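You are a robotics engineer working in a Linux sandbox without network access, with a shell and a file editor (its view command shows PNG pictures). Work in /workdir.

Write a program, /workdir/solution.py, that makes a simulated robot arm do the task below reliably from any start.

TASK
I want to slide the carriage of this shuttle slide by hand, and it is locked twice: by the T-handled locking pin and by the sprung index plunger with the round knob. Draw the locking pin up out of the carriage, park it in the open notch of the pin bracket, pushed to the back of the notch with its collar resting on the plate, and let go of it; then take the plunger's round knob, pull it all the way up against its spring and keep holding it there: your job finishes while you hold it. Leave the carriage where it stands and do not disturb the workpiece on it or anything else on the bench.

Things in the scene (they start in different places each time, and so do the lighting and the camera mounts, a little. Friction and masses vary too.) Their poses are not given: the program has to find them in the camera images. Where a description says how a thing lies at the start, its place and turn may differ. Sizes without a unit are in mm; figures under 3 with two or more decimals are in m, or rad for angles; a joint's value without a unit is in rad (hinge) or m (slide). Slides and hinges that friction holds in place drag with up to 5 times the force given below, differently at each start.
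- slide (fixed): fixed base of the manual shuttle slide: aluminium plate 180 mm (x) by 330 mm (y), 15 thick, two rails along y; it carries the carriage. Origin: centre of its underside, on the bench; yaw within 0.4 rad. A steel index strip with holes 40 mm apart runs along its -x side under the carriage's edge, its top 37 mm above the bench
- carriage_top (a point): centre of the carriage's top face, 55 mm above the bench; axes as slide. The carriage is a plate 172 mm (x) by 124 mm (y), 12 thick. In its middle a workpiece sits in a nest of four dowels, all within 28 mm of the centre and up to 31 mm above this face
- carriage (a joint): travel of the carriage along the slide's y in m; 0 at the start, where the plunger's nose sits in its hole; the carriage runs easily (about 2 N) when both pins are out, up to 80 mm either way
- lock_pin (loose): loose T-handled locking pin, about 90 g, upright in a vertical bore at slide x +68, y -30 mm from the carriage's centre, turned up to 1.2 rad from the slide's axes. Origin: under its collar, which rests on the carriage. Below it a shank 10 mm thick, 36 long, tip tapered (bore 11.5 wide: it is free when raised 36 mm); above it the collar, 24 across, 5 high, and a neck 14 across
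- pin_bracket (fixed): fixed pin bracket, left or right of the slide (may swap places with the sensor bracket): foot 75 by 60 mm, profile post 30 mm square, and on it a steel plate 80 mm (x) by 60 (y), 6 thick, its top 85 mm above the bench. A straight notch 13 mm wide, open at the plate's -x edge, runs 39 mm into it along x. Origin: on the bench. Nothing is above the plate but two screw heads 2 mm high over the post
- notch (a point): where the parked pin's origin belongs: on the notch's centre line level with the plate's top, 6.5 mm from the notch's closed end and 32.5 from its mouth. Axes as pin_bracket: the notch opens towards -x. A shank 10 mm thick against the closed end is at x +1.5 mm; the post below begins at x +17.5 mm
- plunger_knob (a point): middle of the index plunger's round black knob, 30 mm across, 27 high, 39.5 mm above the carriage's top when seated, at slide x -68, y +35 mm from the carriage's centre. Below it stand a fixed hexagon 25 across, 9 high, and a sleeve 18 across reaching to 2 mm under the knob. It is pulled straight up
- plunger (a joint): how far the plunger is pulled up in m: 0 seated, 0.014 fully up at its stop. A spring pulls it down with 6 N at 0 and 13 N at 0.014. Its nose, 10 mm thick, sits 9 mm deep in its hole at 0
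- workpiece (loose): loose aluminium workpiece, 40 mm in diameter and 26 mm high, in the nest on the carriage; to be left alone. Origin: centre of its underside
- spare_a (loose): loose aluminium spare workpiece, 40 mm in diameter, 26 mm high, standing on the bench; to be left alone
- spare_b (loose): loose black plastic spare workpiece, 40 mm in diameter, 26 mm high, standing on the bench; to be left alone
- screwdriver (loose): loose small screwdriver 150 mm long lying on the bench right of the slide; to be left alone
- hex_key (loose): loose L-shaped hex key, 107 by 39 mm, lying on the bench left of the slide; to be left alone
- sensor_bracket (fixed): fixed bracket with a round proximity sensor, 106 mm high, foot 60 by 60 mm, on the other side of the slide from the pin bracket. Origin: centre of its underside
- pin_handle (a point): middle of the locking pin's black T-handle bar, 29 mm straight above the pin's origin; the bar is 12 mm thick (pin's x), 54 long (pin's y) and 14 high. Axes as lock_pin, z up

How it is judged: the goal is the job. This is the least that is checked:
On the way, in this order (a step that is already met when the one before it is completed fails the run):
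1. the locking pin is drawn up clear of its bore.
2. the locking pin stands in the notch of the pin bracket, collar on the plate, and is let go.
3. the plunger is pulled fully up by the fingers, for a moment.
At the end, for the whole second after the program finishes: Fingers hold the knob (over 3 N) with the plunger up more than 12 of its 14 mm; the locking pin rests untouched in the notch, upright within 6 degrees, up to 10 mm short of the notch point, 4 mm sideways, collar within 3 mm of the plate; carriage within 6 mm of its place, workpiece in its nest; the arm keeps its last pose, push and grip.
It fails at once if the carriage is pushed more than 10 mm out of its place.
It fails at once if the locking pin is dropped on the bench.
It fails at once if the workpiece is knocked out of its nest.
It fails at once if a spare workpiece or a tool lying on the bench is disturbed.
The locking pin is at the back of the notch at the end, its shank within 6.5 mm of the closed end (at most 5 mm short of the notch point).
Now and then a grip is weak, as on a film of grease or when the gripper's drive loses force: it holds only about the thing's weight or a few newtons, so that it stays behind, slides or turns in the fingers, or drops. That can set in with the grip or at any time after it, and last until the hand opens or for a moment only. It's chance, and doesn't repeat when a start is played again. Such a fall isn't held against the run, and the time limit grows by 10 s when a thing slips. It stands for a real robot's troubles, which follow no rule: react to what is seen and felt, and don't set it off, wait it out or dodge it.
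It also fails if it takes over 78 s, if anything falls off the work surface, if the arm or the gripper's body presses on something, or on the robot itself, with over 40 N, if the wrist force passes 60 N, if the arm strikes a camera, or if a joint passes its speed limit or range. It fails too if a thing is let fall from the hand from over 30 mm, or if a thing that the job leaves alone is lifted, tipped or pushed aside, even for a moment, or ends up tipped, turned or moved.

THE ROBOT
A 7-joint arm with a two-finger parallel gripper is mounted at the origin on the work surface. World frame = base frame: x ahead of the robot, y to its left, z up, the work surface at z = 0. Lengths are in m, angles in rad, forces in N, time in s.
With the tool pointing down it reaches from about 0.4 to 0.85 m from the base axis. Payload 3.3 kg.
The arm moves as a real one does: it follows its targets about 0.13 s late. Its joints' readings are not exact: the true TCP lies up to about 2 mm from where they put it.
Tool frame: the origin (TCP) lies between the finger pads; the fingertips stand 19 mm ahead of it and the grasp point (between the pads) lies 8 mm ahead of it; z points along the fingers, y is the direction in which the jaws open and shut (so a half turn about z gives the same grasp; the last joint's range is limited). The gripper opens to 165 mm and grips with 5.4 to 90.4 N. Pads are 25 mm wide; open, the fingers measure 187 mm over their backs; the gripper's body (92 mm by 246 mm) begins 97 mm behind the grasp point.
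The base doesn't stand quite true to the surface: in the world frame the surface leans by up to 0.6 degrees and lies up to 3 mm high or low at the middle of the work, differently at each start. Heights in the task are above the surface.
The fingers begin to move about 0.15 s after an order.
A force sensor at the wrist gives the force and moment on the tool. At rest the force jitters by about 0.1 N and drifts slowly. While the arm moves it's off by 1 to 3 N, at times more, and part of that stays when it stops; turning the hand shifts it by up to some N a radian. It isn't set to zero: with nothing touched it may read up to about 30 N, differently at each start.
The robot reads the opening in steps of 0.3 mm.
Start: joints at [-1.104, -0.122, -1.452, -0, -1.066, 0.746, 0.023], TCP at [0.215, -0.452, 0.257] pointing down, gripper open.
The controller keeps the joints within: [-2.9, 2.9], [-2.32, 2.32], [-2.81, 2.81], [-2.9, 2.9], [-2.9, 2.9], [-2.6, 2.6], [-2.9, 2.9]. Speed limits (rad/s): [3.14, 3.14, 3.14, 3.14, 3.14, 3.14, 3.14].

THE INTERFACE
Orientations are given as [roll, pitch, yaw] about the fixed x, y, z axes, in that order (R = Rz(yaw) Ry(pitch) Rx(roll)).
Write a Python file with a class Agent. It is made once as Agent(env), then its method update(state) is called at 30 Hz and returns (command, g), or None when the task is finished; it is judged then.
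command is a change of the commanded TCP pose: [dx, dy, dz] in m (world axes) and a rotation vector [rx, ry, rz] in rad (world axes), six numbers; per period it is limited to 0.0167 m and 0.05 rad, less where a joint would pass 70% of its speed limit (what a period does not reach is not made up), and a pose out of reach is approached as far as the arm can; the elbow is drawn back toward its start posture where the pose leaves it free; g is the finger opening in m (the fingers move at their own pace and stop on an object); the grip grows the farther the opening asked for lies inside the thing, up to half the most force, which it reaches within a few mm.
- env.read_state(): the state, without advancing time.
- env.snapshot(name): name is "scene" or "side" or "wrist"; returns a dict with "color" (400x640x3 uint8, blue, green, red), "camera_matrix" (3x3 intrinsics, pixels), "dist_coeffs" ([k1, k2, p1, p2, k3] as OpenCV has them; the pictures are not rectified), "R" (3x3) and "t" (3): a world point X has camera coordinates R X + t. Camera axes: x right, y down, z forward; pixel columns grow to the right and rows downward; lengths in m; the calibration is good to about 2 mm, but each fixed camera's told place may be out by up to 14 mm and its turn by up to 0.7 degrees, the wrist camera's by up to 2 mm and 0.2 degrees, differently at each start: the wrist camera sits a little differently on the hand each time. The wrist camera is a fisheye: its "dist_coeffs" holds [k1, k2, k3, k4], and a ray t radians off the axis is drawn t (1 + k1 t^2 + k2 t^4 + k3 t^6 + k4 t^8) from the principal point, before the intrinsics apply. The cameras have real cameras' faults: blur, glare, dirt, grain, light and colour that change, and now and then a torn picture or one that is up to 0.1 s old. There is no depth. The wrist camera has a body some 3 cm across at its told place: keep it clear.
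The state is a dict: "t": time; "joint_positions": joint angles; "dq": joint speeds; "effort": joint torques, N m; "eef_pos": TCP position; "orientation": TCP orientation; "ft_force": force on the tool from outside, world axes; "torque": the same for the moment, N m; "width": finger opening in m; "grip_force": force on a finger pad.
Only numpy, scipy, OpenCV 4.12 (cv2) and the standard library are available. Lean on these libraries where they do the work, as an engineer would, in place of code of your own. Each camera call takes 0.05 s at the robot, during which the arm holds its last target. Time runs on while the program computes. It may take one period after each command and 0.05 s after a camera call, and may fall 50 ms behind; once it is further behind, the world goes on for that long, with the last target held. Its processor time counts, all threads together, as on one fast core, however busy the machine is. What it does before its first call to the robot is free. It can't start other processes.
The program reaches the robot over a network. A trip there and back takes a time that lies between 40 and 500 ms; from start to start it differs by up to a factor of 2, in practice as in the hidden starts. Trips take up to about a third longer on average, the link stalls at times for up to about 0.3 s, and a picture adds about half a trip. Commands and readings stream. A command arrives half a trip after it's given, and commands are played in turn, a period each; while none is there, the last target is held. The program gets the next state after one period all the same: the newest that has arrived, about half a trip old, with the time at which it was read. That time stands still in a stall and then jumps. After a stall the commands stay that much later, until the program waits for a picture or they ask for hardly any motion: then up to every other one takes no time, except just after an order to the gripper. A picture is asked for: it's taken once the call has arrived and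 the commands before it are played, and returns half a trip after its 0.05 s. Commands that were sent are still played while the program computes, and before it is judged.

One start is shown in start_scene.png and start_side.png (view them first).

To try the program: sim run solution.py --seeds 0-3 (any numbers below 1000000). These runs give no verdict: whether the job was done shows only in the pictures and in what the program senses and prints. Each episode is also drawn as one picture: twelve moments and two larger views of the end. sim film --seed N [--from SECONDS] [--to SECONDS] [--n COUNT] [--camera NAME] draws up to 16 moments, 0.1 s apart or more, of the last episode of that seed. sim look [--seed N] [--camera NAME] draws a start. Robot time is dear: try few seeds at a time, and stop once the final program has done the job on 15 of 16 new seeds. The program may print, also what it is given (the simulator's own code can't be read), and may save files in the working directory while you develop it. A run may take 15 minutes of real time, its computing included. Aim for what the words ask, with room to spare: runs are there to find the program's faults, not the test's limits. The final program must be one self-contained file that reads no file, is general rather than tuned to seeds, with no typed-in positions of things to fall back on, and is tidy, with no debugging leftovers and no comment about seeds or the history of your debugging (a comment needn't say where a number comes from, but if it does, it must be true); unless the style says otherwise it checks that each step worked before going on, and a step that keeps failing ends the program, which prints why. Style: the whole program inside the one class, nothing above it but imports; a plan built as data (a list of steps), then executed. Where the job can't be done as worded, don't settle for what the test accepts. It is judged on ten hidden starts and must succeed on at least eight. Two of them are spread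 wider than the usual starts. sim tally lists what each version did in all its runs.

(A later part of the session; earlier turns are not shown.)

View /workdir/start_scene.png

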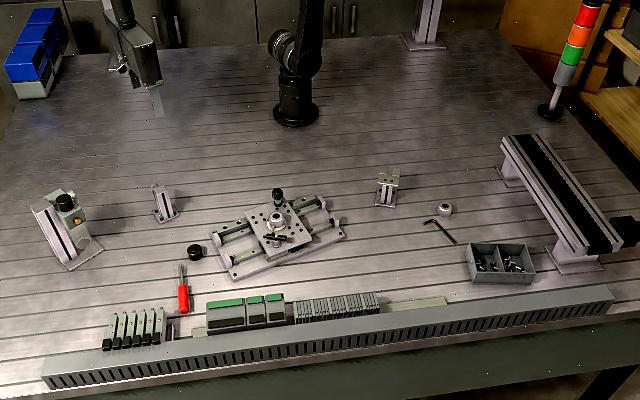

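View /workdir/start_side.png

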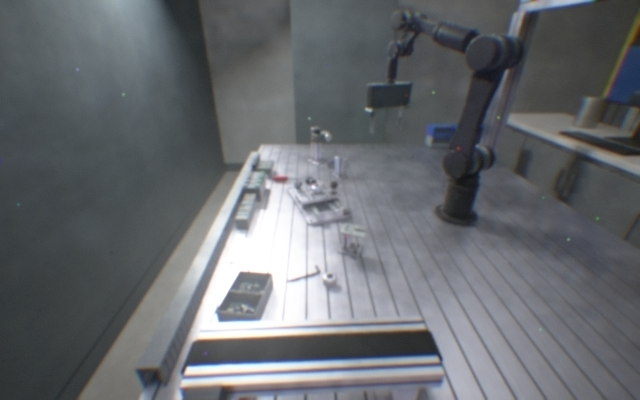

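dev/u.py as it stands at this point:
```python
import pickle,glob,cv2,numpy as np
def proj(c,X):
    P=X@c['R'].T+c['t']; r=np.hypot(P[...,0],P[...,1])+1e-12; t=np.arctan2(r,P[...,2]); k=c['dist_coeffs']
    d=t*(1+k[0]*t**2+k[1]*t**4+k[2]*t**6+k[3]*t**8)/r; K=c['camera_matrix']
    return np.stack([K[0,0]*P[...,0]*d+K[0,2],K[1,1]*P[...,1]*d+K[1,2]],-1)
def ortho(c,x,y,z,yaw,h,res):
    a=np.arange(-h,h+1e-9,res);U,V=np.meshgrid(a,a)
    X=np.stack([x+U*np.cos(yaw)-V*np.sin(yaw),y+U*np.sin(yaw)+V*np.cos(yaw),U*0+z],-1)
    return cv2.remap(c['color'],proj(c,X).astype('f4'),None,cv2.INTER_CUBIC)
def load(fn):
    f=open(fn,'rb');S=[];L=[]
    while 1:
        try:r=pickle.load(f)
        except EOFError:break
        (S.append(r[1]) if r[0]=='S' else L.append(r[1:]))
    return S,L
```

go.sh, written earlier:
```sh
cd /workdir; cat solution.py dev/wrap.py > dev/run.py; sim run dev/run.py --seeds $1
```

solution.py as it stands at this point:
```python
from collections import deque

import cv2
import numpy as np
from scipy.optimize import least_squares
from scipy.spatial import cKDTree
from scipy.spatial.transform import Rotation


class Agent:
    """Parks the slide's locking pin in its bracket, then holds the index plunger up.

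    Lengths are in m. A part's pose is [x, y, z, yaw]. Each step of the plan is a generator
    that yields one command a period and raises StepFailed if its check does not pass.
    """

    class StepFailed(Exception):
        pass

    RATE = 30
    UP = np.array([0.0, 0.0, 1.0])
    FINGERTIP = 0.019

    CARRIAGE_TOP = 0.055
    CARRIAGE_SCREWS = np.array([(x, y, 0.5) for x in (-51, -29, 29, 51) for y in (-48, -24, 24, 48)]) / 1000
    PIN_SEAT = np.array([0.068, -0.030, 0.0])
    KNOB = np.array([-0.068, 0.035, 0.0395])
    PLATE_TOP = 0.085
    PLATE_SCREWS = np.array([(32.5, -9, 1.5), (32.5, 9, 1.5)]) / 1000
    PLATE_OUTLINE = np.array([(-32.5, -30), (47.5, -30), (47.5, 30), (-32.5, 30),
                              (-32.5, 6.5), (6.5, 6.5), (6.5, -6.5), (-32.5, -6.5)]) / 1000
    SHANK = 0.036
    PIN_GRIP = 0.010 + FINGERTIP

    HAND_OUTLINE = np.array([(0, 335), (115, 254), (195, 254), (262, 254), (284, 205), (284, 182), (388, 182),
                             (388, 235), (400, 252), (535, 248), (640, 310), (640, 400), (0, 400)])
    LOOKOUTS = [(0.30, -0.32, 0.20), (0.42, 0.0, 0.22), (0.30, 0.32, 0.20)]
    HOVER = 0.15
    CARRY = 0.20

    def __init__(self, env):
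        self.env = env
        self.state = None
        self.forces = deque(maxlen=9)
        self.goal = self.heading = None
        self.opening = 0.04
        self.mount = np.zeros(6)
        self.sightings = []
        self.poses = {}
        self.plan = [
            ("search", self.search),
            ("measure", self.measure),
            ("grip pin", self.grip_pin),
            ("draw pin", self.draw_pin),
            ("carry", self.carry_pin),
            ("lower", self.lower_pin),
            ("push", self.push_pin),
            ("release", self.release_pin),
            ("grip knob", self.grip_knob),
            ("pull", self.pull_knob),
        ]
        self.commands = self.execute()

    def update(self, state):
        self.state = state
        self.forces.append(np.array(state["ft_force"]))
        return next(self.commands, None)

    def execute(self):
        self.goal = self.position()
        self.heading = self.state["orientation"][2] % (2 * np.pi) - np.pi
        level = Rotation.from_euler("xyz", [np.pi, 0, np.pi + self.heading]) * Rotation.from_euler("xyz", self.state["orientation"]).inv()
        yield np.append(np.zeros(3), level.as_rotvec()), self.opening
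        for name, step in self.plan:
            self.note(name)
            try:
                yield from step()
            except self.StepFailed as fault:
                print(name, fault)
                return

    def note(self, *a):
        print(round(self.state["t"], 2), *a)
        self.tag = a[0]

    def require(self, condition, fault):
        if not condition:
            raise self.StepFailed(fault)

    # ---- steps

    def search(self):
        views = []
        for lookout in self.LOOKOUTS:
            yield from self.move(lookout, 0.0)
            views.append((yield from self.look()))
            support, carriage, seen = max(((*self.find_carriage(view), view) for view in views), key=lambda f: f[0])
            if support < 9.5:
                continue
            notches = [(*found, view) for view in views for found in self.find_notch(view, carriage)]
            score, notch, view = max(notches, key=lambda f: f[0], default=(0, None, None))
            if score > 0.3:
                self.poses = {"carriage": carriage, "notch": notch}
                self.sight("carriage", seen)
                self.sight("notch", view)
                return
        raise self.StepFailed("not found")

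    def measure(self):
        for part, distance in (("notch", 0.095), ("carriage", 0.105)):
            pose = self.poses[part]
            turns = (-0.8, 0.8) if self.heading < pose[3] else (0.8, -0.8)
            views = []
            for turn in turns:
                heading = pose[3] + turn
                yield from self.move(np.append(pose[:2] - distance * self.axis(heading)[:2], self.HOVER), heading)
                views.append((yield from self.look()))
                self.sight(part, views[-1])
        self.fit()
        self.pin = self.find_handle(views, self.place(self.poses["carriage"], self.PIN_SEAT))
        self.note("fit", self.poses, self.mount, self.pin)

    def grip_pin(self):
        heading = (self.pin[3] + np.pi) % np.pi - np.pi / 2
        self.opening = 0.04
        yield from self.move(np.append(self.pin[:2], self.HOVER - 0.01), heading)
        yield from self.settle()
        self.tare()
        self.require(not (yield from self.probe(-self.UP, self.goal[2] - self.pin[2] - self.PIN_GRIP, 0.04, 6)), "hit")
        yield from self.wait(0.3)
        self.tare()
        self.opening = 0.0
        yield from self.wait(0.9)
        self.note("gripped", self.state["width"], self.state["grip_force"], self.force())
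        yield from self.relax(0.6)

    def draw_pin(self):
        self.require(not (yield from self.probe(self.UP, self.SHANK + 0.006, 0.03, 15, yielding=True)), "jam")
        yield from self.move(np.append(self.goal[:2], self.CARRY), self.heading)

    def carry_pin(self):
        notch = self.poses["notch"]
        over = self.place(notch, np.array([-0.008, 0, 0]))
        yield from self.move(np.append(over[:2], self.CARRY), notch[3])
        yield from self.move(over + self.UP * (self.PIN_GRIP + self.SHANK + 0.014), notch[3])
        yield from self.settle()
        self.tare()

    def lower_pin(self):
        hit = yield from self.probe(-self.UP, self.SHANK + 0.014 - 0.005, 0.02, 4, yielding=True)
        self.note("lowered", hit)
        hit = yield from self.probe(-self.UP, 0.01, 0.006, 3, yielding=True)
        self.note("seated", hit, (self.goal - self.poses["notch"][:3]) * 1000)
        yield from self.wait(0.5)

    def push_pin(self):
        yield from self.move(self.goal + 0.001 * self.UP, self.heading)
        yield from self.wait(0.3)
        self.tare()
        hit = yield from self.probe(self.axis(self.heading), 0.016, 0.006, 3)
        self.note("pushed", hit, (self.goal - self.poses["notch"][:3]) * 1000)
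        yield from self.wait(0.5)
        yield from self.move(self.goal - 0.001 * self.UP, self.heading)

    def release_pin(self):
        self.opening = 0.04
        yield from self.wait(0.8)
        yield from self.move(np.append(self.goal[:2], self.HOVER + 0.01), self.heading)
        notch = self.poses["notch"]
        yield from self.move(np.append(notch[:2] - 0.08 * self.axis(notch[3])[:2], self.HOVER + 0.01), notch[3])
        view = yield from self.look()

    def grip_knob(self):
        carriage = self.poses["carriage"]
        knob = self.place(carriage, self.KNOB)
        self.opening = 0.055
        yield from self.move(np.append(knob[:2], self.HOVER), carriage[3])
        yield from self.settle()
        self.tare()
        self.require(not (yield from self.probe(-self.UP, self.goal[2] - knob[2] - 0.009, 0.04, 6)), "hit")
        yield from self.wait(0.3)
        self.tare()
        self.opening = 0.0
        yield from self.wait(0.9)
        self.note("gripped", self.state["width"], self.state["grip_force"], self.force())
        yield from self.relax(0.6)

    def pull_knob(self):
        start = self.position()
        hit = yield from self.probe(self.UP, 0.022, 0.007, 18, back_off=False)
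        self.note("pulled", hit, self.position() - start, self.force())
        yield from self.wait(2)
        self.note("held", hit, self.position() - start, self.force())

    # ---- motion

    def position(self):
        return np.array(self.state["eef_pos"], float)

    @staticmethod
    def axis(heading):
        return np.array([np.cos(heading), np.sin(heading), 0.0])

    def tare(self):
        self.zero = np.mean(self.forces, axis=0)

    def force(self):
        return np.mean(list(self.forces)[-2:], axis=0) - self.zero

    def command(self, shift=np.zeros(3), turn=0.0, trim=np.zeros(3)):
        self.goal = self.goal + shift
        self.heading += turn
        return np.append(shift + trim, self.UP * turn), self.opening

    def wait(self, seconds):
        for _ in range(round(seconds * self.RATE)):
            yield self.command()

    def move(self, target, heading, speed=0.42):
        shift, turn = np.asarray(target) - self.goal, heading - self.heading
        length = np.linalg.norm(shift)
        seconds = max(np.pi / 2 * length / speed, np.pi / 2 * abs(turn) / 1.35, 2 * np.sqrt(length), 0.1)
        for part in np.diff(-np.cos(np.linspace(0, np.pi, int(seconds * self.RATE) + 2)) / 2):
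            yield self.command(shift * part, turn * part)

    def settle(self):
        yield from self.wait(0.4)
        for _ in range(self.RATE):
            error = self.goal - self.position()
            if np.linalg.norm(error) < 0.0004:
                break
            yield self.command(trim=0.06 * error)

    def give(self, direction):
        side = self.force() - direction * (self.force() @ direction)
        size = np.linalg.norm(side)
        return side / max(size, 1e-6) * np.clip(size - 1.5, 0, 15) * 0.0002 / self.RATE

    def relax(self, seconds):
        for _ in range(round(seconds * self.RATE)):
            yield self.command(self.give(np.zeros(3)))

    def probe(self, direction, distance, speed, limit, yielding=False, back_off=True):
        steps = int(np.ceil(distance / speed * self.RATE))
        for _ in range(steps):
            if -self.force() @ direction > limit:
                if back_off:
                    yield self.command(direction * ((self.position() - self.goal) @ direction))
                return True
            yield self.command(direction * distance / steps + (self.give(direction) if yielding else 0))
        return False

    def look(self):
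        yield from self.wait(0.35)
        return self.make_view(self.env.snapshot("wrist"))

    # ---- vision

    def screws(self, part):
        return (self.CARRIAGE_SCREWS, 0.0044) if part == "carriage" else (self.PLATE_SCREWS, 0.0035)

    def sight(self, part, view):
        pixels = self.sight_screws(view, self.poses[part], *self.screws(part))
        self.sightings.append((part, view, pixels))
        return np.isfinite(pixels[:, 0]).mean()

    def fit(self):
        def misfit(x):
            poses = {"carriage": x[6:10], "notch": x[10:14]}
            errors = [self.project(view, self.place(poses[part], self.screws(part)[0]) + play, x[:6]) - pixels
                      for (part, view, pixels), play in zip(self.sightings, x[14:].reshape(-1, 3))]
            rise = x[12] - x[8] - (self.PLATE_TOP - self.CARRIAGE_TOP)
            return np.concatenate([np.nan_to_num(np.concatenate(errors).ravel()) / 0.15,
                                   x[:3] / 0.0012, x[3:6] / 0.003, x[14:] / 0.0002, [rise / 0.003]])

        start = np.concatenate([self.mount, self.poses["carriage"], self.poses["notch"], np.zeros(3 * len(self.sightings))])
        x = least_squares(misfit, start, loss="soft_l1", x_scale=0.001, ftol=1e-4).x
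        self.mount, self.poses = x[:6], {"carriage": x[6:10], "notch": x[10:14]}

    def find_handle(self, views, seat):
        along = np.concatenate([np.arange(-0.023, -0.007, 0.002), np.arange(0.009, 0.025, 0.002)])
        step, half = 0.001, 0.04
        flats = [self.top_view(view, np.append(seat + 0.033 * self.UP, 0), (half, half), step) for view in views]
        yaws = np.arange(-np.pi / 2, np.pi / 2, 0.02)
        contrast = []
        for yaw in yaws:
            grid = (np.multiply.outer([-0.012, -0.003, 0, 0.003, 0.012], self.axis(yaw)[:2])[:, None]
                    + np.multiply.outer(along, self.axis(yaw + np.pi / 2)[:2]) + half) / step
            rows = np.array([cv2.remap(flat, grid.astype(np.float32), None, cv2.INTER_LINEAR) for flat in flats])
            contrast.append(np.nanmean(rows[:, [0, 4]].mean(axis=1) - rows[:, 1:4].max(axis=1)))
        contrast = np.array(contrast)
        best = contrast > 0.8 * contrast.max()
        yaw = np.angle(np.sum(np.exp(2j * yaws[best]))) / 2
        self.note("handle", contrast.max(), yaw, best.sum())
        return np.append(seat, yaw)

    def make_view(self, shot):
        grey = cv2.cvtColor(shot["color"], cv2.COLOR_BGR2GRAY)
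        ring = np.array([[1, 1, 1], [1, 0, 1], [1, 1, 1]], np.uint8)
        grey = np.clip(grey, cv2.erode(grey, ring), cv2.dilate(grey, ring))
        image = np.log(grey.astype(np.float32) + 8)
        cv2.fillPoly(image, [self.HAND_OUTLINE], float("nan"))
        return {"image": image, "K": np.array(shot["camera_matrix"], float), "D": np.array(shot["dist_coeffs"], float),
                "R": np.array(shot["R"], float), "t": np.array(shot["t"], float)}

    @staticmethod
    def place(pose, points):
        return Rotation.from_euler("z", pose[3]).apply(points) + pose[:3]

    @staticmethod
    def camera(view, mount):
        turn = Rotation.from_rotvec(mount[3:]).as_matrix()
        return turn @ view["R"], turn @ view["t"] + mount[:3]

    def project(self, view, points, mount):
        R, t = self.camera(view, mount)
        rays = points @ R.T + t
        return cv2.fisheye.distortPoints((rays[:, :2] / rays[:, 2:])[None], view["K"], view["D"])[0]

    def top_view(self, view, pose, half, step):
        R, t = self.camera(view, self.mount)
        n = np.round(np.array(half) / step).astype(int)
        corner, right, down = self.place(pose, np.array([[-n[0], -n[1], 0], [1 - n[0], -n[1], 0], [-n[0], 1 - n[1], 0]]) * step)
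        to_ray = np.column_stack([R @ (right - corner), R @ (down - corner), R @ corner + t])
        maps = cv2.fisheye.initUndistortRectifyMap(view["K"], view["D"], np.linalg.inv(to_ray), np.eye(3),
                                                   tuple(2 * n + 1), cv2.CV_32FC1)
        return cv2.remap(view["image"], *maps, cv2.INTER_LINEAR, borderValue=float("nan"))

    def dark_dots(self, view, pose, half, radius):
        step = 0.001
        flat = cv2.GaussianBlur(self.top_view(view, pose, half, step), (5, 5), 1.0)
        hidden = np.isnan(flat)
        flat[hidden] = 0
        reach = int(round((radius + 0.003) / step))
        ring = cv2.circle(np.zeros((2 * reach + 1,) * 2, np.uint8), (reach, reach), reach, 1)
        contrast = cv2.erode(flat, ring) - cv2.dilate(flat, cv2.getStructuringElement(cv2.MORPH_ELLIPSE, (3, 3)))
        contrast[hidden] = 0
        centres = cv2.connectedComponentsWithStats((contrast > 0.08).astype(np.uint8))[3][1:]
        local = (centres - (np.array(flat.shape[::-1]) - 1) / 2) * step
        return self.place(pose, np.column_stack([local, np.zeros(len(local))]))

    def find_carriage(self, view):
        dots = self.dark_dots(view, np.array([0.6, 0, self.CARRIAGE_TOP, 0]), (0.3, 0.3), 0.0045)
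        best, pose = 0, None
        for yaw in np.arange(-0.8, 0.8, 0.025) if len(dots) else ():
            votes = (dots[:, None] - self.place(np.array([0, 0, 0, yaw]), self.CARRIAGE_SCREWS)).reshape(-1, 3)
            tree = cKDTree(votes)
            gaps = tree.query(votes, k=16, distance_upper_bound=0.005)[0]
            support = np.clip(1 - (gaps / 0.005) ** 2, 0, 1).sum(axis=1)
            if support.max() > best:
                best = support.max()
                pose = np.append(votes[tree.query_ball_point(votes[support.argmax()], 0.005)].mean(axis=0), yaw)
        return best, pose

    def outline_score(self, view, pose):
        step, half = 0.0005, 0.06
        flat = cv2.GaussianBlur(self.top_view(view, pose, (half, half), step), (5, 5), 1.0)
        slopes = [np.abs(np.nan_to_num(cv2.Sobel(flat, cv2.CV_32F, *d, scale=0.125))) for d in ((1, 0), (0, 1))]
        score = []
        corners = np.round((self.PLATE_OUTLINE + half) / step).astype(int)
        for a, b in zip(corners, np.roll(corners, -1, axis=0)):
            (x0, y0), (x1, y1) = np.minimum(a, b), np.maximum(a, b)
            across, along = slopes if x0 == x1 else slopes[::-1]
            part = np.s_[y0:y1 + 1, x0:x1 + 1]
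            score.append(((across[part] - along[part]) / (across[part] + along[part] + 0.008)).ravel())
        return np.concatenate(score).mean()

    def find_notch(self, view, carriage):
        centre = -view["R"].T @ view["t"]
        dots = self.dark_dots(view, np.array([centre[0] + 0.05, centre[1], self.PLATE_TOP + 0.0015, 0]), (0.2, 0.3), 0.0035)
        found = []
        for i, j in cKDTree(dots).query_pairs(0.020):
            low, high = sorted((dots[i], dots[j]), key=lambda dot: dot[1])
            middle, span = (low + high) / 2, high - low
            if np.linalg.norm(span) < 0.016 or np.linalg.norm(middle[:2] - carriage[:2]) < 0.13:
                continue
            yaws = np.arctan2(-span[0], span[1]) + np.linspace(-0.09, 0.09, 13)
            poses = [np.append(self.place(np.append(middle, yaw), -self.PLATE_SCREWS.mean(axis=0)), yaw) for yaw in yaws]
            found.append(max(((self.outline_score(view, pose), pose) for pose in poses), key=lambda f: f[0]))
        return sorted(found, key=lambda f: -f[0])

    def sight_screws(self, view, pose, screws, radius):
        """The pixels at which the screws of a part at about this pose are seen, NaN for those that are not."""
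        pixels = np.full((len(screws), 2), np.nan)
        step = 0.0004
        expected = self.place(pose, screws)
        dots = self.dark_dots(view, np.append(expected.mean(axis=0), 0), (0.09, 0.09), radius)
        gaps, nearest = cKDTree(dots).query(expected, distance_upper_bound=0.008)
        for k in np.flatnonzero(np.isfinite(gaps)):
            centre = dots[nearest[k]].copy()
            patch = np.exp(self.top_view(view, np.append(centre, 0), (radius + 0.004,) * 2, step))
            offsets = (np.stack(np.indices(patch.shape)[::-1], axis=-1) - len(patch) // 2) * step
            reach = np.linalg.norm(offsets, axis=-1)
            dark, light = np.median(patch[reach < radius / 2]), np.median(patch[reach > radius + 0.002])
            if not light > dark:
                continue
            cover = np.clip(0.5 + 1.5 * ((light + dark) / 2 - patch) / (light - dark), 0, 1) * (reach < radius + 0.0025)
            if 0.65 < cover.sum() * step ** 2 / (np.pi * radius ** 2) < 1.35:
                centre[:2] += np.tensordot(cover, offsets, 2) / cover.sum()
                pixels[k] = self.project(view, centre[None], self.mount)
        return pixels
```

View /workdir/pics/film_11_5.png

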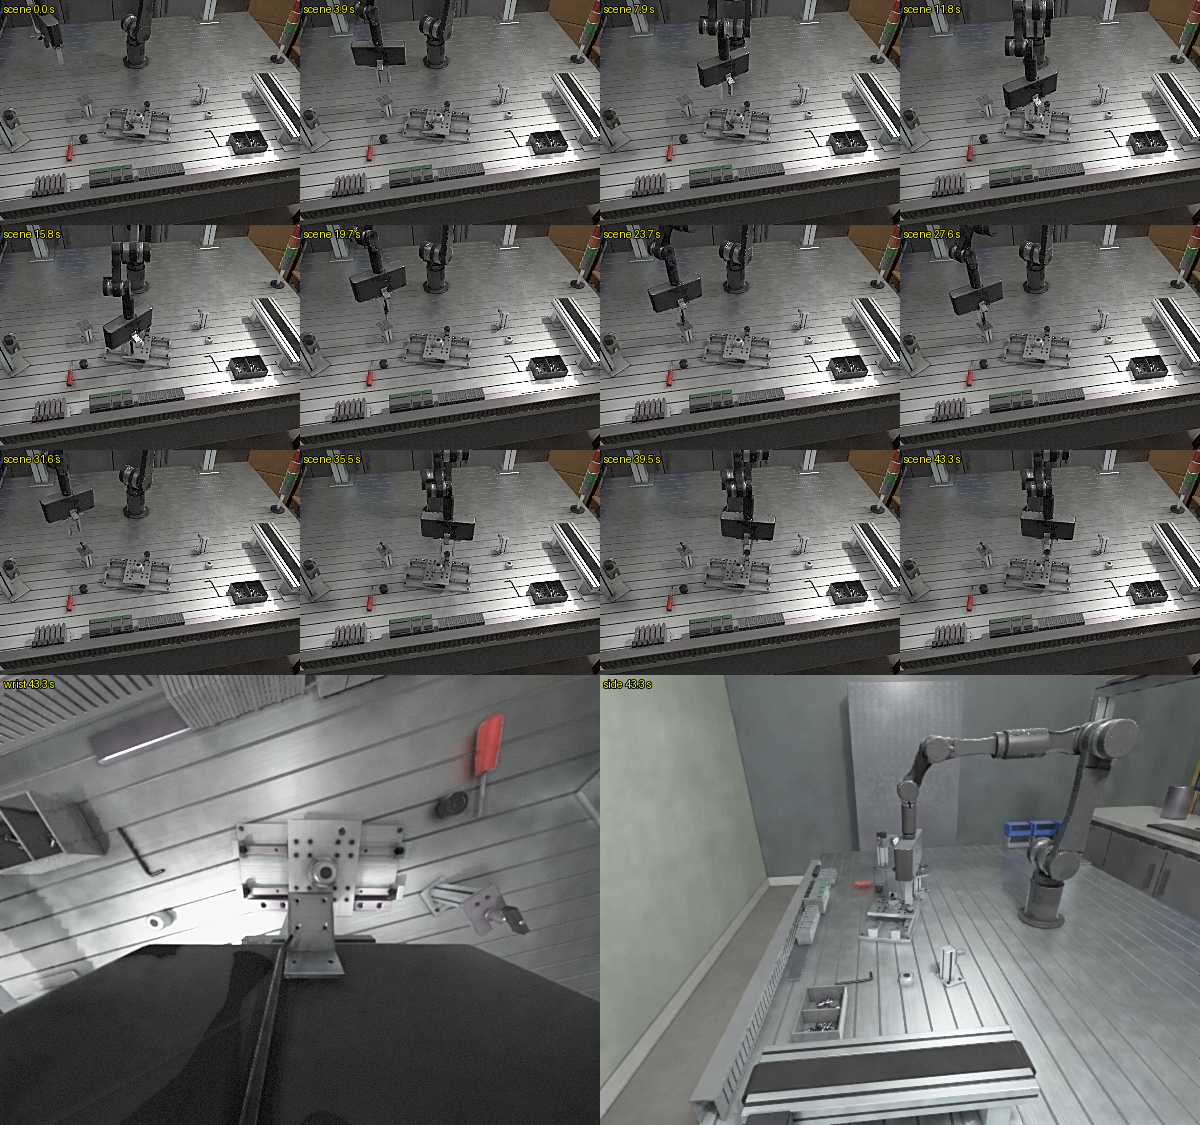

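```bash
cd /workdir; cat > dev/t3.py <<'E'
import sys,time;sys.path.insert(0,'dev')
from u import *
R=[]
for f in sorted(glob.glob('data/r_*')):
    S,L=load(f);R.append(cv2.resize(S[-1]['color'][40:200,220:420],None,fx=4,fy=4,interpolation=cv2.INTER_CUBIC))
cv2.imwrite('m.png',np.hstack(R))
E
python3 dev/t3.py; sim film --seed 5 --from 14 --to 30 --n 9 --camera side
```

View /workdir/m.png

```text
picture: /workdir/pics/part_0_5.png
```

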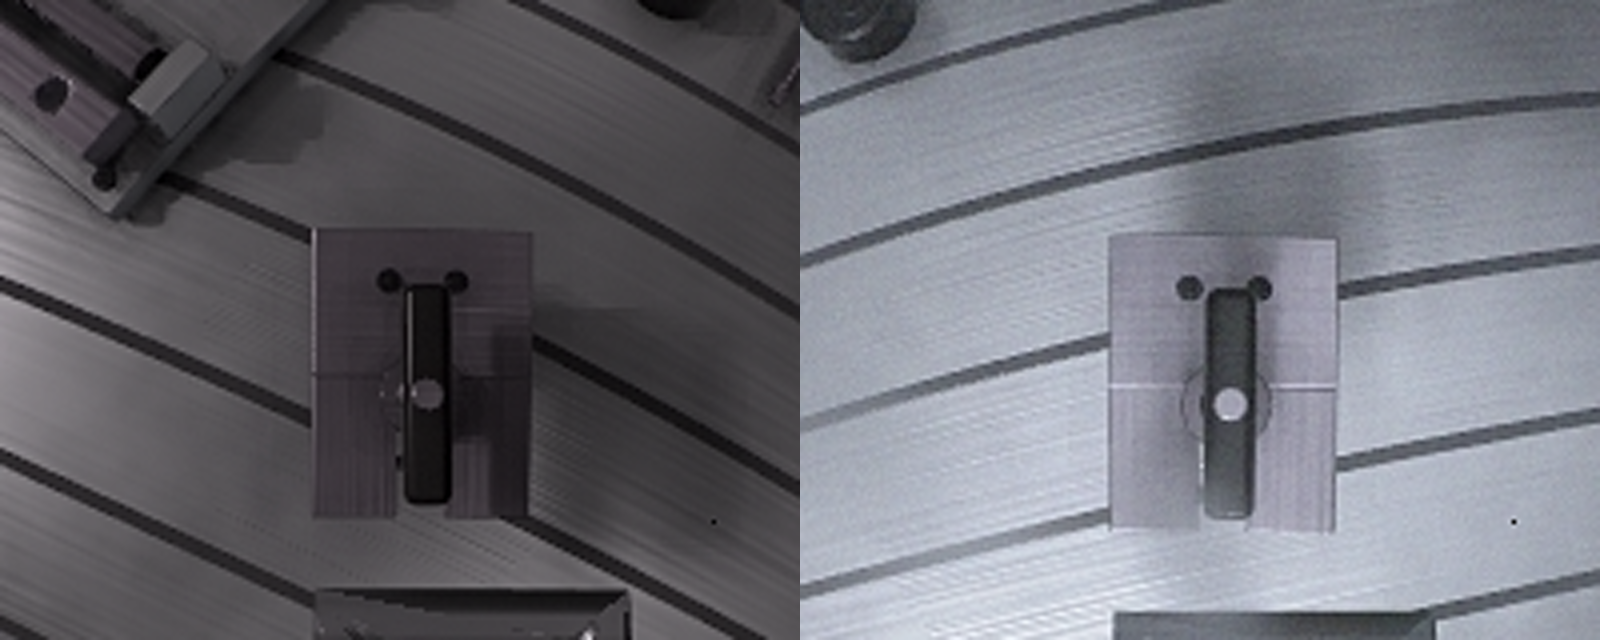

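```bash
cd /workdir; cat > dev/head.py <<'E'
from collections import Counter, deque

import cv2
import numpy as np
from scipy.optimize import least_squares
from scipy.spatial import cKDTree
from scipy.spatial.transform import Rotation


class Agent:
    """Parks the slide's locking pin in its bracket, then holds the index plunger up.

    Lengths are in m. A part's pose is [x, y, z, yaw]. The hand always points down; its
    heading is the direction in which the wrist camera stands off it, square to the jaws' travel.
    A step is a generator that yields one command a period and raises StepFailed if its check fails.
    """

    class StepFailed(Exception):
        pass

    RATE = 30
    UP = np.array([0.0, 0.0, 1.0])

    CARRIAGE_TOP = 0.055
    CARRIAGE_SCREWS = np.array([(x, y, 0.5) for x in (-51, -29, 29, 51) for y in (-48, -24, 24, 48)]) / 1000
    BORE = np.array([0.068, -0.030, 0.0])
    KNOB = np.array([-0.068, 0.035, 0.0395])
    PLATE_TOP = 0.085
    PLATE_SCREWS = np.array([(32.5, -9, 1.5), (32.5, 9, 1.5)]) / 1000
    PLATE_OUTLINE = np.array([(-32.5, -30), (47.5, -30), (47.5, 30), (-32.5, 30),
                              (-32.5, 6.5), (6.5, 6.5), (6.5, -6.5), (-32.5, -6.5)]) / 1000
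    SHANK = 0.036

    PIN_GRIP = 0.029  # TCP over the pin's origin: the pads hold the neck, 5 mm clear of the collar
    KNOB_GRIP = 0.009  # TCP over the knob's middle
    HOVER = 0.15  # TCP height at which the empty fingers clear everything
    CARRY = 0.20  # TCP height at which the held pin clears everything
    LOOKOUTS = [(0.30, -0.32, 0.20), (0.42, 0.0, 0.22), (0.30, 0.32, 0.20),
                (0.36, 0.42, 0.24), (0.38, 0.20, 0.24), (0.50, 0.0, 0.24), (0.38, -0.20, 0.24), (0.36, -0.42, 0.24)]
    # The hand's outline in the wrist picture, in pixels, with the jaws nearly shut.
    HAND_OUTLINE = np.array([(0, 335), (115, 254), (195, 254), (262, 254), (284, 205), (284, 182), (388, 182),
                             (388, 235), (400, 252), (535, 248), (640, 310), (640, 400), (0, 400)])

    def __init__(self, env):
        self.env = env
        self.state = None
        self.stalled = False
        self.forces = deque(maxlen=6)
        self.zero = np.zeros(3)
        self.goal = self.heading = None
        self.opening = 0.04
        self.mount = np.zeros(6)
        self.sightings = []
        self.poses = {}
        self.pin = self.neck_width = self.last_view = None
        self.failures = Counter()
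        self.plan = [
            # name, action, the step to go back to if it fails, tries
            ("find the parts", self.find_parts, "find the parts", 2),
            ("measure the bracket", lambda: self.measure("notch"), "find the parts", 2),
            ("measure the carriage", lambda: self.measure("carriage"), "find the parts", 2),
            ("find the pin", self.find_pin, "find the pin", 2),
            ("grip the pin", self.grip_pin, "find the pin", 3),
            ("draw the pin", self.draw_pin, "find the pin", 3),
            ("carry the pin", self.carry_pin, "find the pin", 2),
            ("lower the pin", self.lower_pin, "carry the pin", 4),
            ("push the pin home", self.push_pin, "find the pin", 3),
            ("check the pin", self.check_pin, "find the pin", 3),
            ("grip the knob", self.grip_knob, "grip the knob", 3),
            ("pull the knob", self.pull_knob, "grip the knob", 4),
        ]
        self.commands = self.execute()

    def update(self, state):
        self.stalled = self.state is not None and state["t"] == self.state["t"]
        self.state = state
        self.forces.append(np.array(state["ft_force"]))
        return next(self.commands, None)

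    def execute(self):
        self.goal = self.position()
        self.heading = self.state["orientation"][2] % (2 * np.pi) - np.pi
        down = Rotation.from_euler("xyz", [np.pi, 0, np.pi + self.heading])
        levelling = down * Rotation.from_euler("xyz", self.state["orientation"]).inv()
        yield np.append(np.zeros(3), levelling.as_rotvec()), self.opening
        names = [step[0] for step in self.plan]
        index = 0
        while index < len(self.plan):
            name, action, fallback, tries = self.plan[index]
            self.note(name)
            try:
                yield from action()
                index += 1
            except self.StepFailed as fault:
                self.failures[name] += 1
                print(f"{self.state['t']:.1f} s: could not {name}: {fault}")
                if self.failures[name] >= tries:
                    print(f"Giving up after {tries} tries.")
                    return
                index = names.index(fallback)
        print("The pin is parked and the plunger is held up.")

    def note(self, *a):
        pass

    def require(self, condition, fault):
        if not condition:
            raise self.StepFailed(fault)

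    # ---- Steps

    def find_parts(self):
        views = []
        carriage_support = 0
        for lookout in self.LOOKOUTS:
            views.append((yield from self.look(lookout, 0.0)))
            support, pose = self.find_carriage(views[-1])
            if support > carriage_support:
                carriage_support, carriage, carriage_view = support, pose, views[-1]
            if carriage_support < 9.5:
                continue
            notches = [(*found, view) for view in views for found in self.find_notch(view, carriage)]
            score, notch, notch_view = max(notches, key=lambda found: found[0], default=(0, None, None))
            self.note("  found", carriage_support, score)
            if score > 0.3:
                self.poses, self.sightings = {"carriage": carriage, "notch": notch}, []
                self.sight("carriage", carriage_view)
                self.sight("notch", notch_view)
                return
        raise self.StepFailed("the carriage and the pin bracket were not both seen")

    def measure(self, part):
        """Sights a part's screws from two headings, which also shows how the camera sits on the hand."""
        pose = self.poses[part]
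        side = 1 if self.heading > pose[3] else -1
        good = 0
        for turn in (0.8 * side, -0.8 * side, 0.0, 0.4 * side):
            view = yield from self.look_at(pose, pose[3] + turn, 0.1)
            good += self.sight(part, view) > 0.6
            if good == 2:
                self.fit()
                self.note("  fit", self.poses, self.mount)
                return
        raise self.StepFailed("its screws were not seen from close by")

    def find_pin(self):
        """Finds the pin standing in its bore or in the notch."""
        carriage, notch = self.poses["carriage"], self.poses["notch"]
        bore = np.append(self.place(carriage, self.BORE), carriage[3])
        if self.pin is None:
            handle = self.find_handle(self.last_view, bore, 0.006)
            if handle is not None:
                self.pin = np.append(bore[:3], handle[3])
                return
        yield from self.let_go()
        for seat in sorted((bore, notch), key=lambda seat: np.linalg.norm(seat[:2] - self.goal[:2])):
            view = yield from self.look_at(seat, seat[3], 0.08)
            self.pin = self.find_handle(view, seat, 0.006 if seat is bore else 0.03)
            if self.pin is not None:
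                return
        for p in self.LOOKOUTS[:3]:
            yield from self.look(p, 0.0)
        raise self.StepFailed("it is neither in its bore nor in the notch")

    def grip_pin(self):
        heading = self.pin[3] % np.pi - np.pi / 2
        yield from self.grip(self.pin[:3] + self.PIN_GRIP * self.UP, heading, 0.04)
        self.neck_width = self.state["width"]
        self.require(0.010 < self.neck_width < 0.016, "the fingers did not close on its neck")
        self.require(self.state["grip_force"] > 20, "the grip is weak")

    def draw_pin(self):
        seated = self.goal.copy()
        jammed = yield from self.probe(self.UP, self.SHANK + 0.004, 0.03, 15, stop=self.pin_slipping)
        if not jammed:
            yield from self.wait(0.2)
        if jammed or self.pin_slipping():
            if self.holding():
                yield from self.probe(-self.UP, self.goal[2] - seated[2], 0.02, 4)
            raise self.StepFailed("it jammed" if jammed else "it slipped in the fingers")
        yield from self.move(np.append(self.goal[:2], self.CARRY), self.heading)

    def carry_pin(self):
        """Brings the pin's tip over the notch; after a miss, a little to the side of the last try."""
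        notch = self.poses["notch"]
        aims = [(-0.007, 0, 0), (-0.016, 0, 0), (-0.012, 0.002, 0), (-0.012, -0.002, 0)]
        over = self.place(notch, np.array(aims[self.failures["lower the pin"]]))
        self.require(self.holding(), "it fell from the fingers")
        if np.linalg.norm(over[:2] - self.goal[:2]) > 0.02:
            yield from self.move(np.append(over[:2], self.CARRY), notch[3])
        self.require(self.holding(), "it fell from the fingers")
        clearance = 0.028 if self.pin_slipping() else 0.012
        yield from self.move(over + (self.PIN_GRIP + self.SHANK + clearance) * self.UP, notch[3])
        yield from self.settle()
        self.require(self.holding(), "it fell from the fingers")

    def lower_pin(self):
        """Lowers the shank into the notch until the collar is just over the plate."""
        seat = self.poses["notch"][2] + self.PIN_GRIP
        self.tare()
        touched = yield from self.probe(-self.UP, self.goal[2] - seat - 0.003, 0.015, 4, stop=lambda: not self.holding())
        self.note("  lowered", touched, self.offset())
        if touched:
            on_tip = self.goal[2] - seat > self.SHANK - 0.008
            yield from self.move(self.goal + (0.012 if on_tip else 0.003) * self.UP, self.heading)
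            self.require(not on_tip, "its tip landed on the plate")

    def push_pin(self):
        """Pushes the shank against the notch's closed end, sets the collar down and lets go."""
        notch = self.poses["notch"]
        inward = self.axis(notch[3])
        yield from self.wait(0.5)
        self.require(self.holding(), "it fell from the fingers")
        self.tare()
        touched = yield from self.probe(inward, (notch[:3] - self.goal) @ inward + 0.011, 0.005, 2.5)
        self.note("  pushed", touched, self.offset())
        yield from self.unload()
        self.note("  unloaded", self.force(), self.offset())
        seated = yield from self.probe(-self.UP, self.goal[2] - notch[2] - self.PIN_GRIP + 0.011, 0.005, 2.5)
        self.note("  seated", seated, self.offset())
        yield from self.let_go()

    def offset(self):
        n = self.poses["notch"]
        return 1000 * Rotation.from_euler("z", -n[3]).apply(self.position() - n[:3])

    def check_pin(self):
        notch = self.poses["notch"]
        view = yield from self.look_at(notch, notch[3], 0.08)
        pin = self.find_handle(view, notch, 0.03)
        self.require(pin is not None, "it is not standing in the notch")
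        along, across, _ = Rotation.from_euler("z", -notch[3]).apply(pin[:3] - notch[:3])
        self.note("  parked", along * 1000, across * 1000)
        self.require(-0.003 < along < 0.004 and abs(across) < 0.0035, "it is not upright at the back of the notch")

    def grip_knob(self):
        carriage = self.poses["carriage"]
        yield from self.grip(self.place(carriage, self.KNOB) + self.KNOB_GRIP * self.UP, carriage[3], 0.055)
        self.require(0.026 < self.state["width"] < 0.033, "the fingers did not close on it")
        self.require(self.state["grip_force"] > 20, "the grip is weak")

    def pull_knob(self):
        """Pulls until the force is well over the spring's 13 N, which only the stop can give."""
        start = self.position()[2]
        for distance, speed in ((0.013, 0.012), (0.015, 0.004)):
            stopped = yield from self.probe(self.UP, distance, speed, 17.5, stop=lambda: not self.holding(0.025), hold=True)
            if stopped:
                break
        self.require(stopped, "it slipped before it reached its stop")
        yield from self.wait(0.4)
        top = self.position()[2]
        yield from self.wait(0.4)
        self.note("  held", top - start, self.position()[2] - top, self.force())
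        self.require(self.holding(0.025) and self.force()[2] < -15.5 and self.position()[2] - top < 0.0005,
                     "it slipped at its stop")
        # After a slip the plunger's nose may have come down on the strip, 9 mm up.
        stroke = 0.004 if self.failures["pull the knob"] else 0.0125
        self.require(top - start > stroke, "it jammed short of its stop")

    # ---- Hand

    def holding(self, least=0.008):
        return self.state["width"] > least

    def pin_slipping(self):
        """The neck is thicker than the handle, so the jaws close further as the pin slides out."""
        return self.state["width"] < self.neck_width - 0.001 or self.state["grip_force"] < 10

    def grip(self, point, heading, opening):
        yield from self.let_go(opening)
        yield from self.move(np.append(point[:2], max(point[2] + 0.05, self.HOVER - 0.01)), heading)
        yield from self.settle()
        self.tare()
        blocked = yield from self.probe(-self.UP, self.goal[2] - point[2], 0.04, 6)
        self.require(not blocked, "the fingers met something on the way down")
        yield from self.wait(0.4)
        self.tare()
        self.opening = 0.0
        yield from self.wait(0.8)
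        self.note("  gripped", self.state["width"], self.state["grip_force"], self.force())

    def let_go(self, opening=0.04):
        """Opens the fingers and draws them straight up, clear of everything."""
        shut = self.opening == 0
        self.opening = opening
        if shut:
            yield from self.wait(0.6)
        if self.goal[2] < self.HOVER - 1e-4:
            yield from self.move(np.append(self.goal[:2], self.HOVER), self.heading)

    # ---- Motion

    def position(self):
        return np.array(self.state["eef_pos"], float)

    @staticmethod
    def axis(heading):
        return np.array([np.cos(heading), np.sin(heading), 0.0])

    def tare(self):
        self.zero = np.mean(self.forces, axis=0)

    def force(self):
        return np.mean(list(self.forces)[-2:], axis=0) - self.zero

    def command(self, shift=(0.0, 0.0, 0.0), turn=0.0):
        self.goal = self.goal + shift
        self.heading += turn
        return np.append(shift, turn * self.UP), self.opening

    def wait(self, seconds):
        """Waits until the readings are this much newer, however the link stalls."""
        until = self.state["t"] + seconds
        periods = 0
        while self.state["t"] < until or periods < seconds * self.RATE:
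            periods += 1
            yield self.command()

    def move(self, target, heading):
        shift, turn = np.asarray(target) - self.goal, heading - self.heading
        length = np.linalg.norm(shift)
        seconds = max(length / 0.27, abs(turn) / 0.85, 2 * np.sqrt(length))
        for part in np.diff(-np.cos(np.linspace(0, np.pi, int(seconds * self.RATE) + 2)) / 2):
            yield self.command(shift * part, turn * part)

    def trim(self):
        """Takes out part of the arm's standing error; the rest is joint friction, which changes sign."""
        error = self.goal - self.position()
        if np.linalg.norm(error) < 0.006:
            yield np.append(error * (0.4, 0.4, 0.7), np.zeros(3)), self.opening

    def settle(self):
        for pause in (0.6, 0.3, 0.3):
            yield from self.wait(pause)
            self.note("  settle", (self.goal - self.position()) * 1000)
            if np.linalg.norm((self.goal - self.position())[:2]) < 0.001:
                return
            yield from self.trim()

    def give_way(self, direction, slack, gain):
        """One period's yielding to the level force that acts across a direction."""
        side = (self.force() - direction * (self.force() @ direction)) * (1, 1, 0)
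        size = np.linalg.norm(side)
        return side / max(size, 1e-6) * np.clip(size - slack, 0, 8) * gain / self.RATE

    def unload(self):
        """Gives way until the push is gone, so that the arm does not spring forward when it lets go."""
        for period in range(40):
            if period > 10 and np.linalg.norm(self.force()[:2]) < 1.0:
                return
            yield self.command(self.give_way(self.UP, 0.5, 0.0012))

    def probe(self, direction, distance, speed, limit, stop=lambda: False, hold=False):
        """Moves along a line, yielding sideways, and tells whether a force over the limit ended it."""
        periods = max(int(np.ceil(distance / speed * self.RATE)), 1)
        while periods and not stop():
            if -self.force() @ direction > limit:
                if not hold:
                    yield self.command(direction * ((self.position() - self.goal) @ direction))
                return True
            if self.stalled:
                yield self.command()
                continue
            advance = distance / periods
            distance, periods = distance - advance, periods - 1
            yield self.command(direction * advance + self.give_way(direction, 1.5, 0.0003))
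        return False

    def look(self, position, heading):
        yield from self.move(position, heading)
        yield from self.wait(0.35)
        self.last_view = self.make_view(self.env.snapshot("wrist"))
        yield self.command()
        yield from self.trim()
        return self.last_view

    def look_at(self, pose, heading, standoff):
        position = np.append((pose[:3] - standoff * self.axis(heading))[:2], self.HOVER + 0.005)
        return (yield from self.look(position, heading))

    # ---- Vision

    def screws(self, part):
        return (self.CARRIAGE_SCREWS, 0.0044) if part == "carriage" else (self.PLATE_SCREWS, 0.0035)

    def sight(self, part, view):
        """Records where a view shows a part's screws, and returns the share of them that it shows."""
        pixels = self.sight_screws(view, self.poses[part], *self.screws(part))
        self.sightings.append((part, view, pixels))
        return np.isfinite(pixels[:, 0]).mean()

    def fit(self):
        """Fits both parts' poses and the camera's mounting error to all the sightings."""
        def misfit(x):
            poses = {"carriage": x[6:10], "notch": x[10:14]}
            errors = [self.project(view, self.place(poses[part], self.screws(part)[0]) + play, x[:6]) - pixels
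                      for (part, view, pixels), play in zip(self.sightings, x[14:].reshape(-1, 3))]
            rise = x[12] - x[8] - (self.PLATE_TOP - self.CARRIAGE_TOP)
            return np.concatenate([np.nan_to_num(np.concatenate(errors).ravel()) / 0.15,
                                   x[:3] / 0.0012, x[3:6] / 0.003, x[14:] / 0.0002, [rise / 0.003]])

        start = np.concatenate([self.mount, self.poses["carriage"], self.poses["notch"],
                                np.zeros(3 * len(self.sightings))])
        x = least_squares(misfit, start, loss="soft_l1", x_scale=0.001, ftol=1e-4).x
        self.mount, self.poses = x[:6], {"carriage": x[6:10], "notch": x[10:14]}

    def find_handle(self, view, seat, reach):
        """The pose of a pin that stands within reach of a seat, from its dark handle, or None."""
        step = 0.0005
        bar = np.ones((129, 45), np.float32)
        bar[10:-10, 10:-10] = 0
        cv2.circle(bar, (22, 64), 7, 1, -1)
        best, pin = 0.0, None
        for yaw in np.arange(0, np.pi, 0.04):
            pose = np.append(seat[:3] + 0.033 * self.UP, yaw)
            flat = self.top_view(view, pose, (22 * step + reach, 64 * step + reach), step)
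            match = cv2.matchTemplate(np.nan_to_num(flat, nan=np.nanmean(flat)), bar, cv2.TM_CCOEFF_NORMED)
            _, score, _, cell = cv2.minMaxLoc(match)
            if score > best:
                shift = np.append((np.array(cell) - len(match) // 2) * step, -0.033)
                best, pin = score, np.append(self.place(pose, shift), yaw)
        self.note("  handle", best, pin - seat)
        return pin if best > 0.6 else None

E
cat dev/head.py > solution.py; sed -n '/def make_view/,$p' dev/vis.py >> solution.py
cat >> dev/wrap.py <<'E'
    def note(s,*a):
        if a[0][0]!=' ': s.tag=a[0]
        if len(a)>1 or a[0] in ('grip the pin','lower the pin','grip the knob'): print(round(s.state['t'],1),*[round(float(x),4) if isinstance(x,(float,np.floating)) else x for x in a])
E
bash dev/go.sh 10-13
```

```text
seed 10: ran (45.03 s, 0.37 s of it while the program computed)
  peaks (forces smoothed over 0.04 s; joint_speed as a share of its limit): {'wrist_N': 29.03, 'joint_speed': 0.49}
  printed:
    data/r_22275703.pkl
    2.0   found 14.5643 0.0311
    4.1   found 14.6595 0.0526
    6.2   found 14.6595 0.4963
    10.3   fit {'carriage': array([ 0.6047, -0.0112,  0.0563, -0.2868]), 'notch': array([0.4499, 0.3416, 0.0873, 0.4199])} [-0.0014  0.0002  0.0001 -0.001  -0.0012 -0.0011]
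    14.9   fit {'carriage': array([ 0.6044, -0.0111,  0.0564, -0.2863]), 'notch': array([0.4499, 0.3417, 0.0872, 0.4201])} [-0.0015  0.0004  0.0001 -0.0003 -0.001  -0.0009]
    14.9   handle 0.7998 [0.     0.     0.     0.8063]
    14.9 grip the pin
    16.6   settle [ 0.7173 -0.7014 -0.2547]
    16.9   settle [-0.1858 -1.1754  0.1022]
    17.2   settle [-0.6871  0.5185  0.147 ]
    19.8   gripped 0.0129 45.1995 [-0.4997 -0.0818  1.4593]
    24.7   settle [-0.4436  0.9661  0.1986]
    25.0   settle [-0.4882  0.9346  0.3475]
    25.4   settle [-0.3586  0.681   0.3427]
    25.4 lower the pin
    28.5   lowered False [-6.9193 -0.3    37.845 ]
    31.6   pushed True [ 3.1515 -0.5318 31.9235]
    32.6   unloaded [-0.7048 -0.446   0.0072] [ 2.5108  0.0666 32.8811]
    33.5   seated True [-0.3776 -0.3938 31.016 ]
    35.8   handle 0.7398 [-0.0005 -0.0002  0.      1.5799]
    35.8   parked -0.5 -0.0046
    35.8 grip the knob
    37.6   settle [ 1.47   -0.1424 -0.0683]
    38.0   settle [ 0.1422 -1.1438 -0.0107]
    38.3   settle [-0.6174  0.3284  0.0086]
    40.8   gripped 0.0288 45.2012 [-0.2439 -0.3374  0.9567]
    43.5   held 0.0143 -0.0 [  5.9245  -0.0253 -28.2225]
    The pin is parked and the plunger is held up.
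seed 11: ran (39.75 s, 0.39 s of it while the program computed)
  peaks (forces smoothed over 0.04 s; joint_speed as a share of its limit): {'wrist_N': 38.54, 'joint_speed': 0.51}
  printed:
    data/r_22275664.pkl
    2.0   found 15.1045 0.3574
    5.9   fit {'carriage': array([ 0.526 ,  0.1226,  0.0518, -0.1419]), 'notch': array([ 0.3796, -0.251 ,  0.0813, -0.4161])} [0.     0.0016 0.0002 0.0018 0.0016 0.0026]
    10.6   fit {'carriage': array([ 0.5233,  0.1248,  0.0523, -0.1266]), 'notch': array([ 0.3795, -0.2511,  0.0817, -0.4099])} [-0.0009  0.0013  0.0002  0.0009  0.0028  0.0097]
    10.6   handle 0.8029 [-0.0005  0.0001  0.      3.0466]
    10.6 grip the pin
    12.2   settle [0.292  0.2112 0.0298]
    15.0   gripped 0.0129 45.2014 [-0.094  -0.1799  1.7778]
    20.2   settle [-0.1975 -0.0739 -0.2408]
    20.2 lower the pin
    23.2   lowered False [-7.2848  0.1482 35.7585]
    26.5   pushed True [ 3.1198  0.3763 31.4963]
    27.3   unloaded [-0.8108  0.086  -0.1756] [ 2.3953 -0.1489 32.6282]
    28.2   seated True [-0.8607 -0.1326 29.6709]
    30.5   handle 0.6159 [-0.0009  0.0004  0.      1.5699]
    30.5   parked -1.0 0.0009
    30.5 grip the knob
    32.8   settle [-0.1231  1.0154  0.0457]
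    33.1   settle [-0.0658  0.1795  0.0148]
    35.6   gripped 0.0288 45.2014 [ 0.9475 -2.3498  0.8129]
    38.3   held 0.0144 0.0001 [  4.9399   1.8343 -38.3086]
    The pin is parked and the plunger is held up.
seed 12: ran (39.5 s, 0.35 s of it while the program computed)
  peaks (forces smoothed over 0.04 s; joint_speed as a share of its limit): {'wrist_N': 37.03, 'joint_speed': 0.49}
  printed:
    data/r_22275664.pkl
    2.0   found 13.42 0.4984
    6.3   fit {'carriage': array([ 0.5941,  0.096 ,  0.0595, -0.2717]), 'notch': array([ 0.481 , -0.2422,  0.0885, -0.0422])} [-0.0007 -0.0004 -0.0001  0.0024 -0.002   0.0075]
    11.1   fit {'carriage': array([ 0.5931,  0.0967,  0.0588, -0.2543]), 'notch': array([ 0.481 , -0.2421,  0.0884, -0.0393])} [-0.0007 -0.0004 -0.0001  0.0029 -0.0031  0.0101]
    11.1   handle 0.8106 [-0.0002  0.0005  0.      2.2143]
    11.1 grip the pin
    12.7   settle [ 0.5088 -0.3178 -0.1886]
    15.3   gripped 0.0126 45.196 [ 0.0167 -0.1234  1.1637]
    19.7   settle [ 0.0723 -0.0747 -0.3013]
    19.7 lower the pin
    22.7   lowered False [-7.1817  0.325  36.3963]
    25.9   pushed True [ 2.9861  0.8253 31.5443]
    26.8   unloaded [-0.9806  0.0708 -0.0855] [ 2.2371 -0.0689 32.5255]
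    27.8   seated True [-0.6311  0.878  29.4836]
    30.1   handle 0.726 [-0.0014  0.0011  0.      1.5593]
    30.1   parked -1.4884 1.0172
    30.1 grip the knob
    32.3   settle [0.6281 0.9845 0.0289]
    32.8   settle [ 0.2205 -0.2079 -0.0001]
    35.3   gripped 0.0288 45.2035 [ 0.5198 -2.6664  0.8585]
    38.0   held 0.0144 0.0001 [  4.7539  -2.7431 -36.6564]
    The pin is parked and the plunger is held up.
seed 13: ran (39.01 s, 0.32 s of it while the program computed)
  peaks (forces smoothed over 0.04 s; joint_speed as a share of its limit): {'wrist_N': 27.87, 'joint_speed': 0.5}
  printed:
    data/r_22275701.pkl
    2.0   found 14.6112 0.4145
    6.1   fit {'carriage': array([ 0.5249,  0.0575,  0.0588, -0.1969]), 'notch': array([ 0.371 , -0.309 ,  0.0858, -0.1006])} [ 0.0006 -0.0006 -0.0001  0.0004 -0.0002  0.0007]
    10.9   fit {'carriage': array([ 0.5226,  0.0611,  0.0578, -0.1898]), 'notch': array([ 0.371 , -0.3088,  0.0856, -0.093 ])} [ 0.0001 -0.0007 -0.0002  0.0004  0.0002  0.009 ]
    10.9   handle 0.7416 [-0.0005 -0.0001  0.      1.9498]
    10.9 grip the pin
    12.5   settle [ 1.0251  0.1529 -0.0662]
    12.9   settle [-0.0394 -0.0562  0.1062]
    15.5   gripped 0.0126 45.202 [-0.4027 -0.1344  1.3882]
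    20.1   settle [-0.5756 -0.0968  0.118 ]
    20.1 lower the pin
    23.5   lowered False [-6.4369  0.0835 35.8396]
    26.3   pushed True [ 2.8974  0.4694 31.6363]
    27.3   unloaded [-0.6855  0.6222 -0.3056] [ 2.2431 -0.31   32.3798]
    27.8   seated True [ 0.621   0.4839 31.3116]
    30.1   handle 0.7307 [0.     0.0005 0.     1.573 ]
    30.1   parked -0.0011 0.5
    30.1 grip the knob
    32.4   settle [ 0.6378 -0.1122  0.0704]
    34.9   gripped 0.0288 45.1896 [-0.2433 -0.2448  0.448 ]
    37.6   held 0.0143 -0.0 [  5.3517   0.5357 -27.5206]
    The pin is parked and the plunger is held up.
seed 10 drawn, picture: /workdir/pics/film_15_10.png
seed 11 drawn, picture: /workdir/pics/film_15_11.png
seed 12 drawn, picture: /workdir/pics/film_15_12.png
seed 13 drawn, picture: /workdir/pics/film_15_13.png
4 run
```

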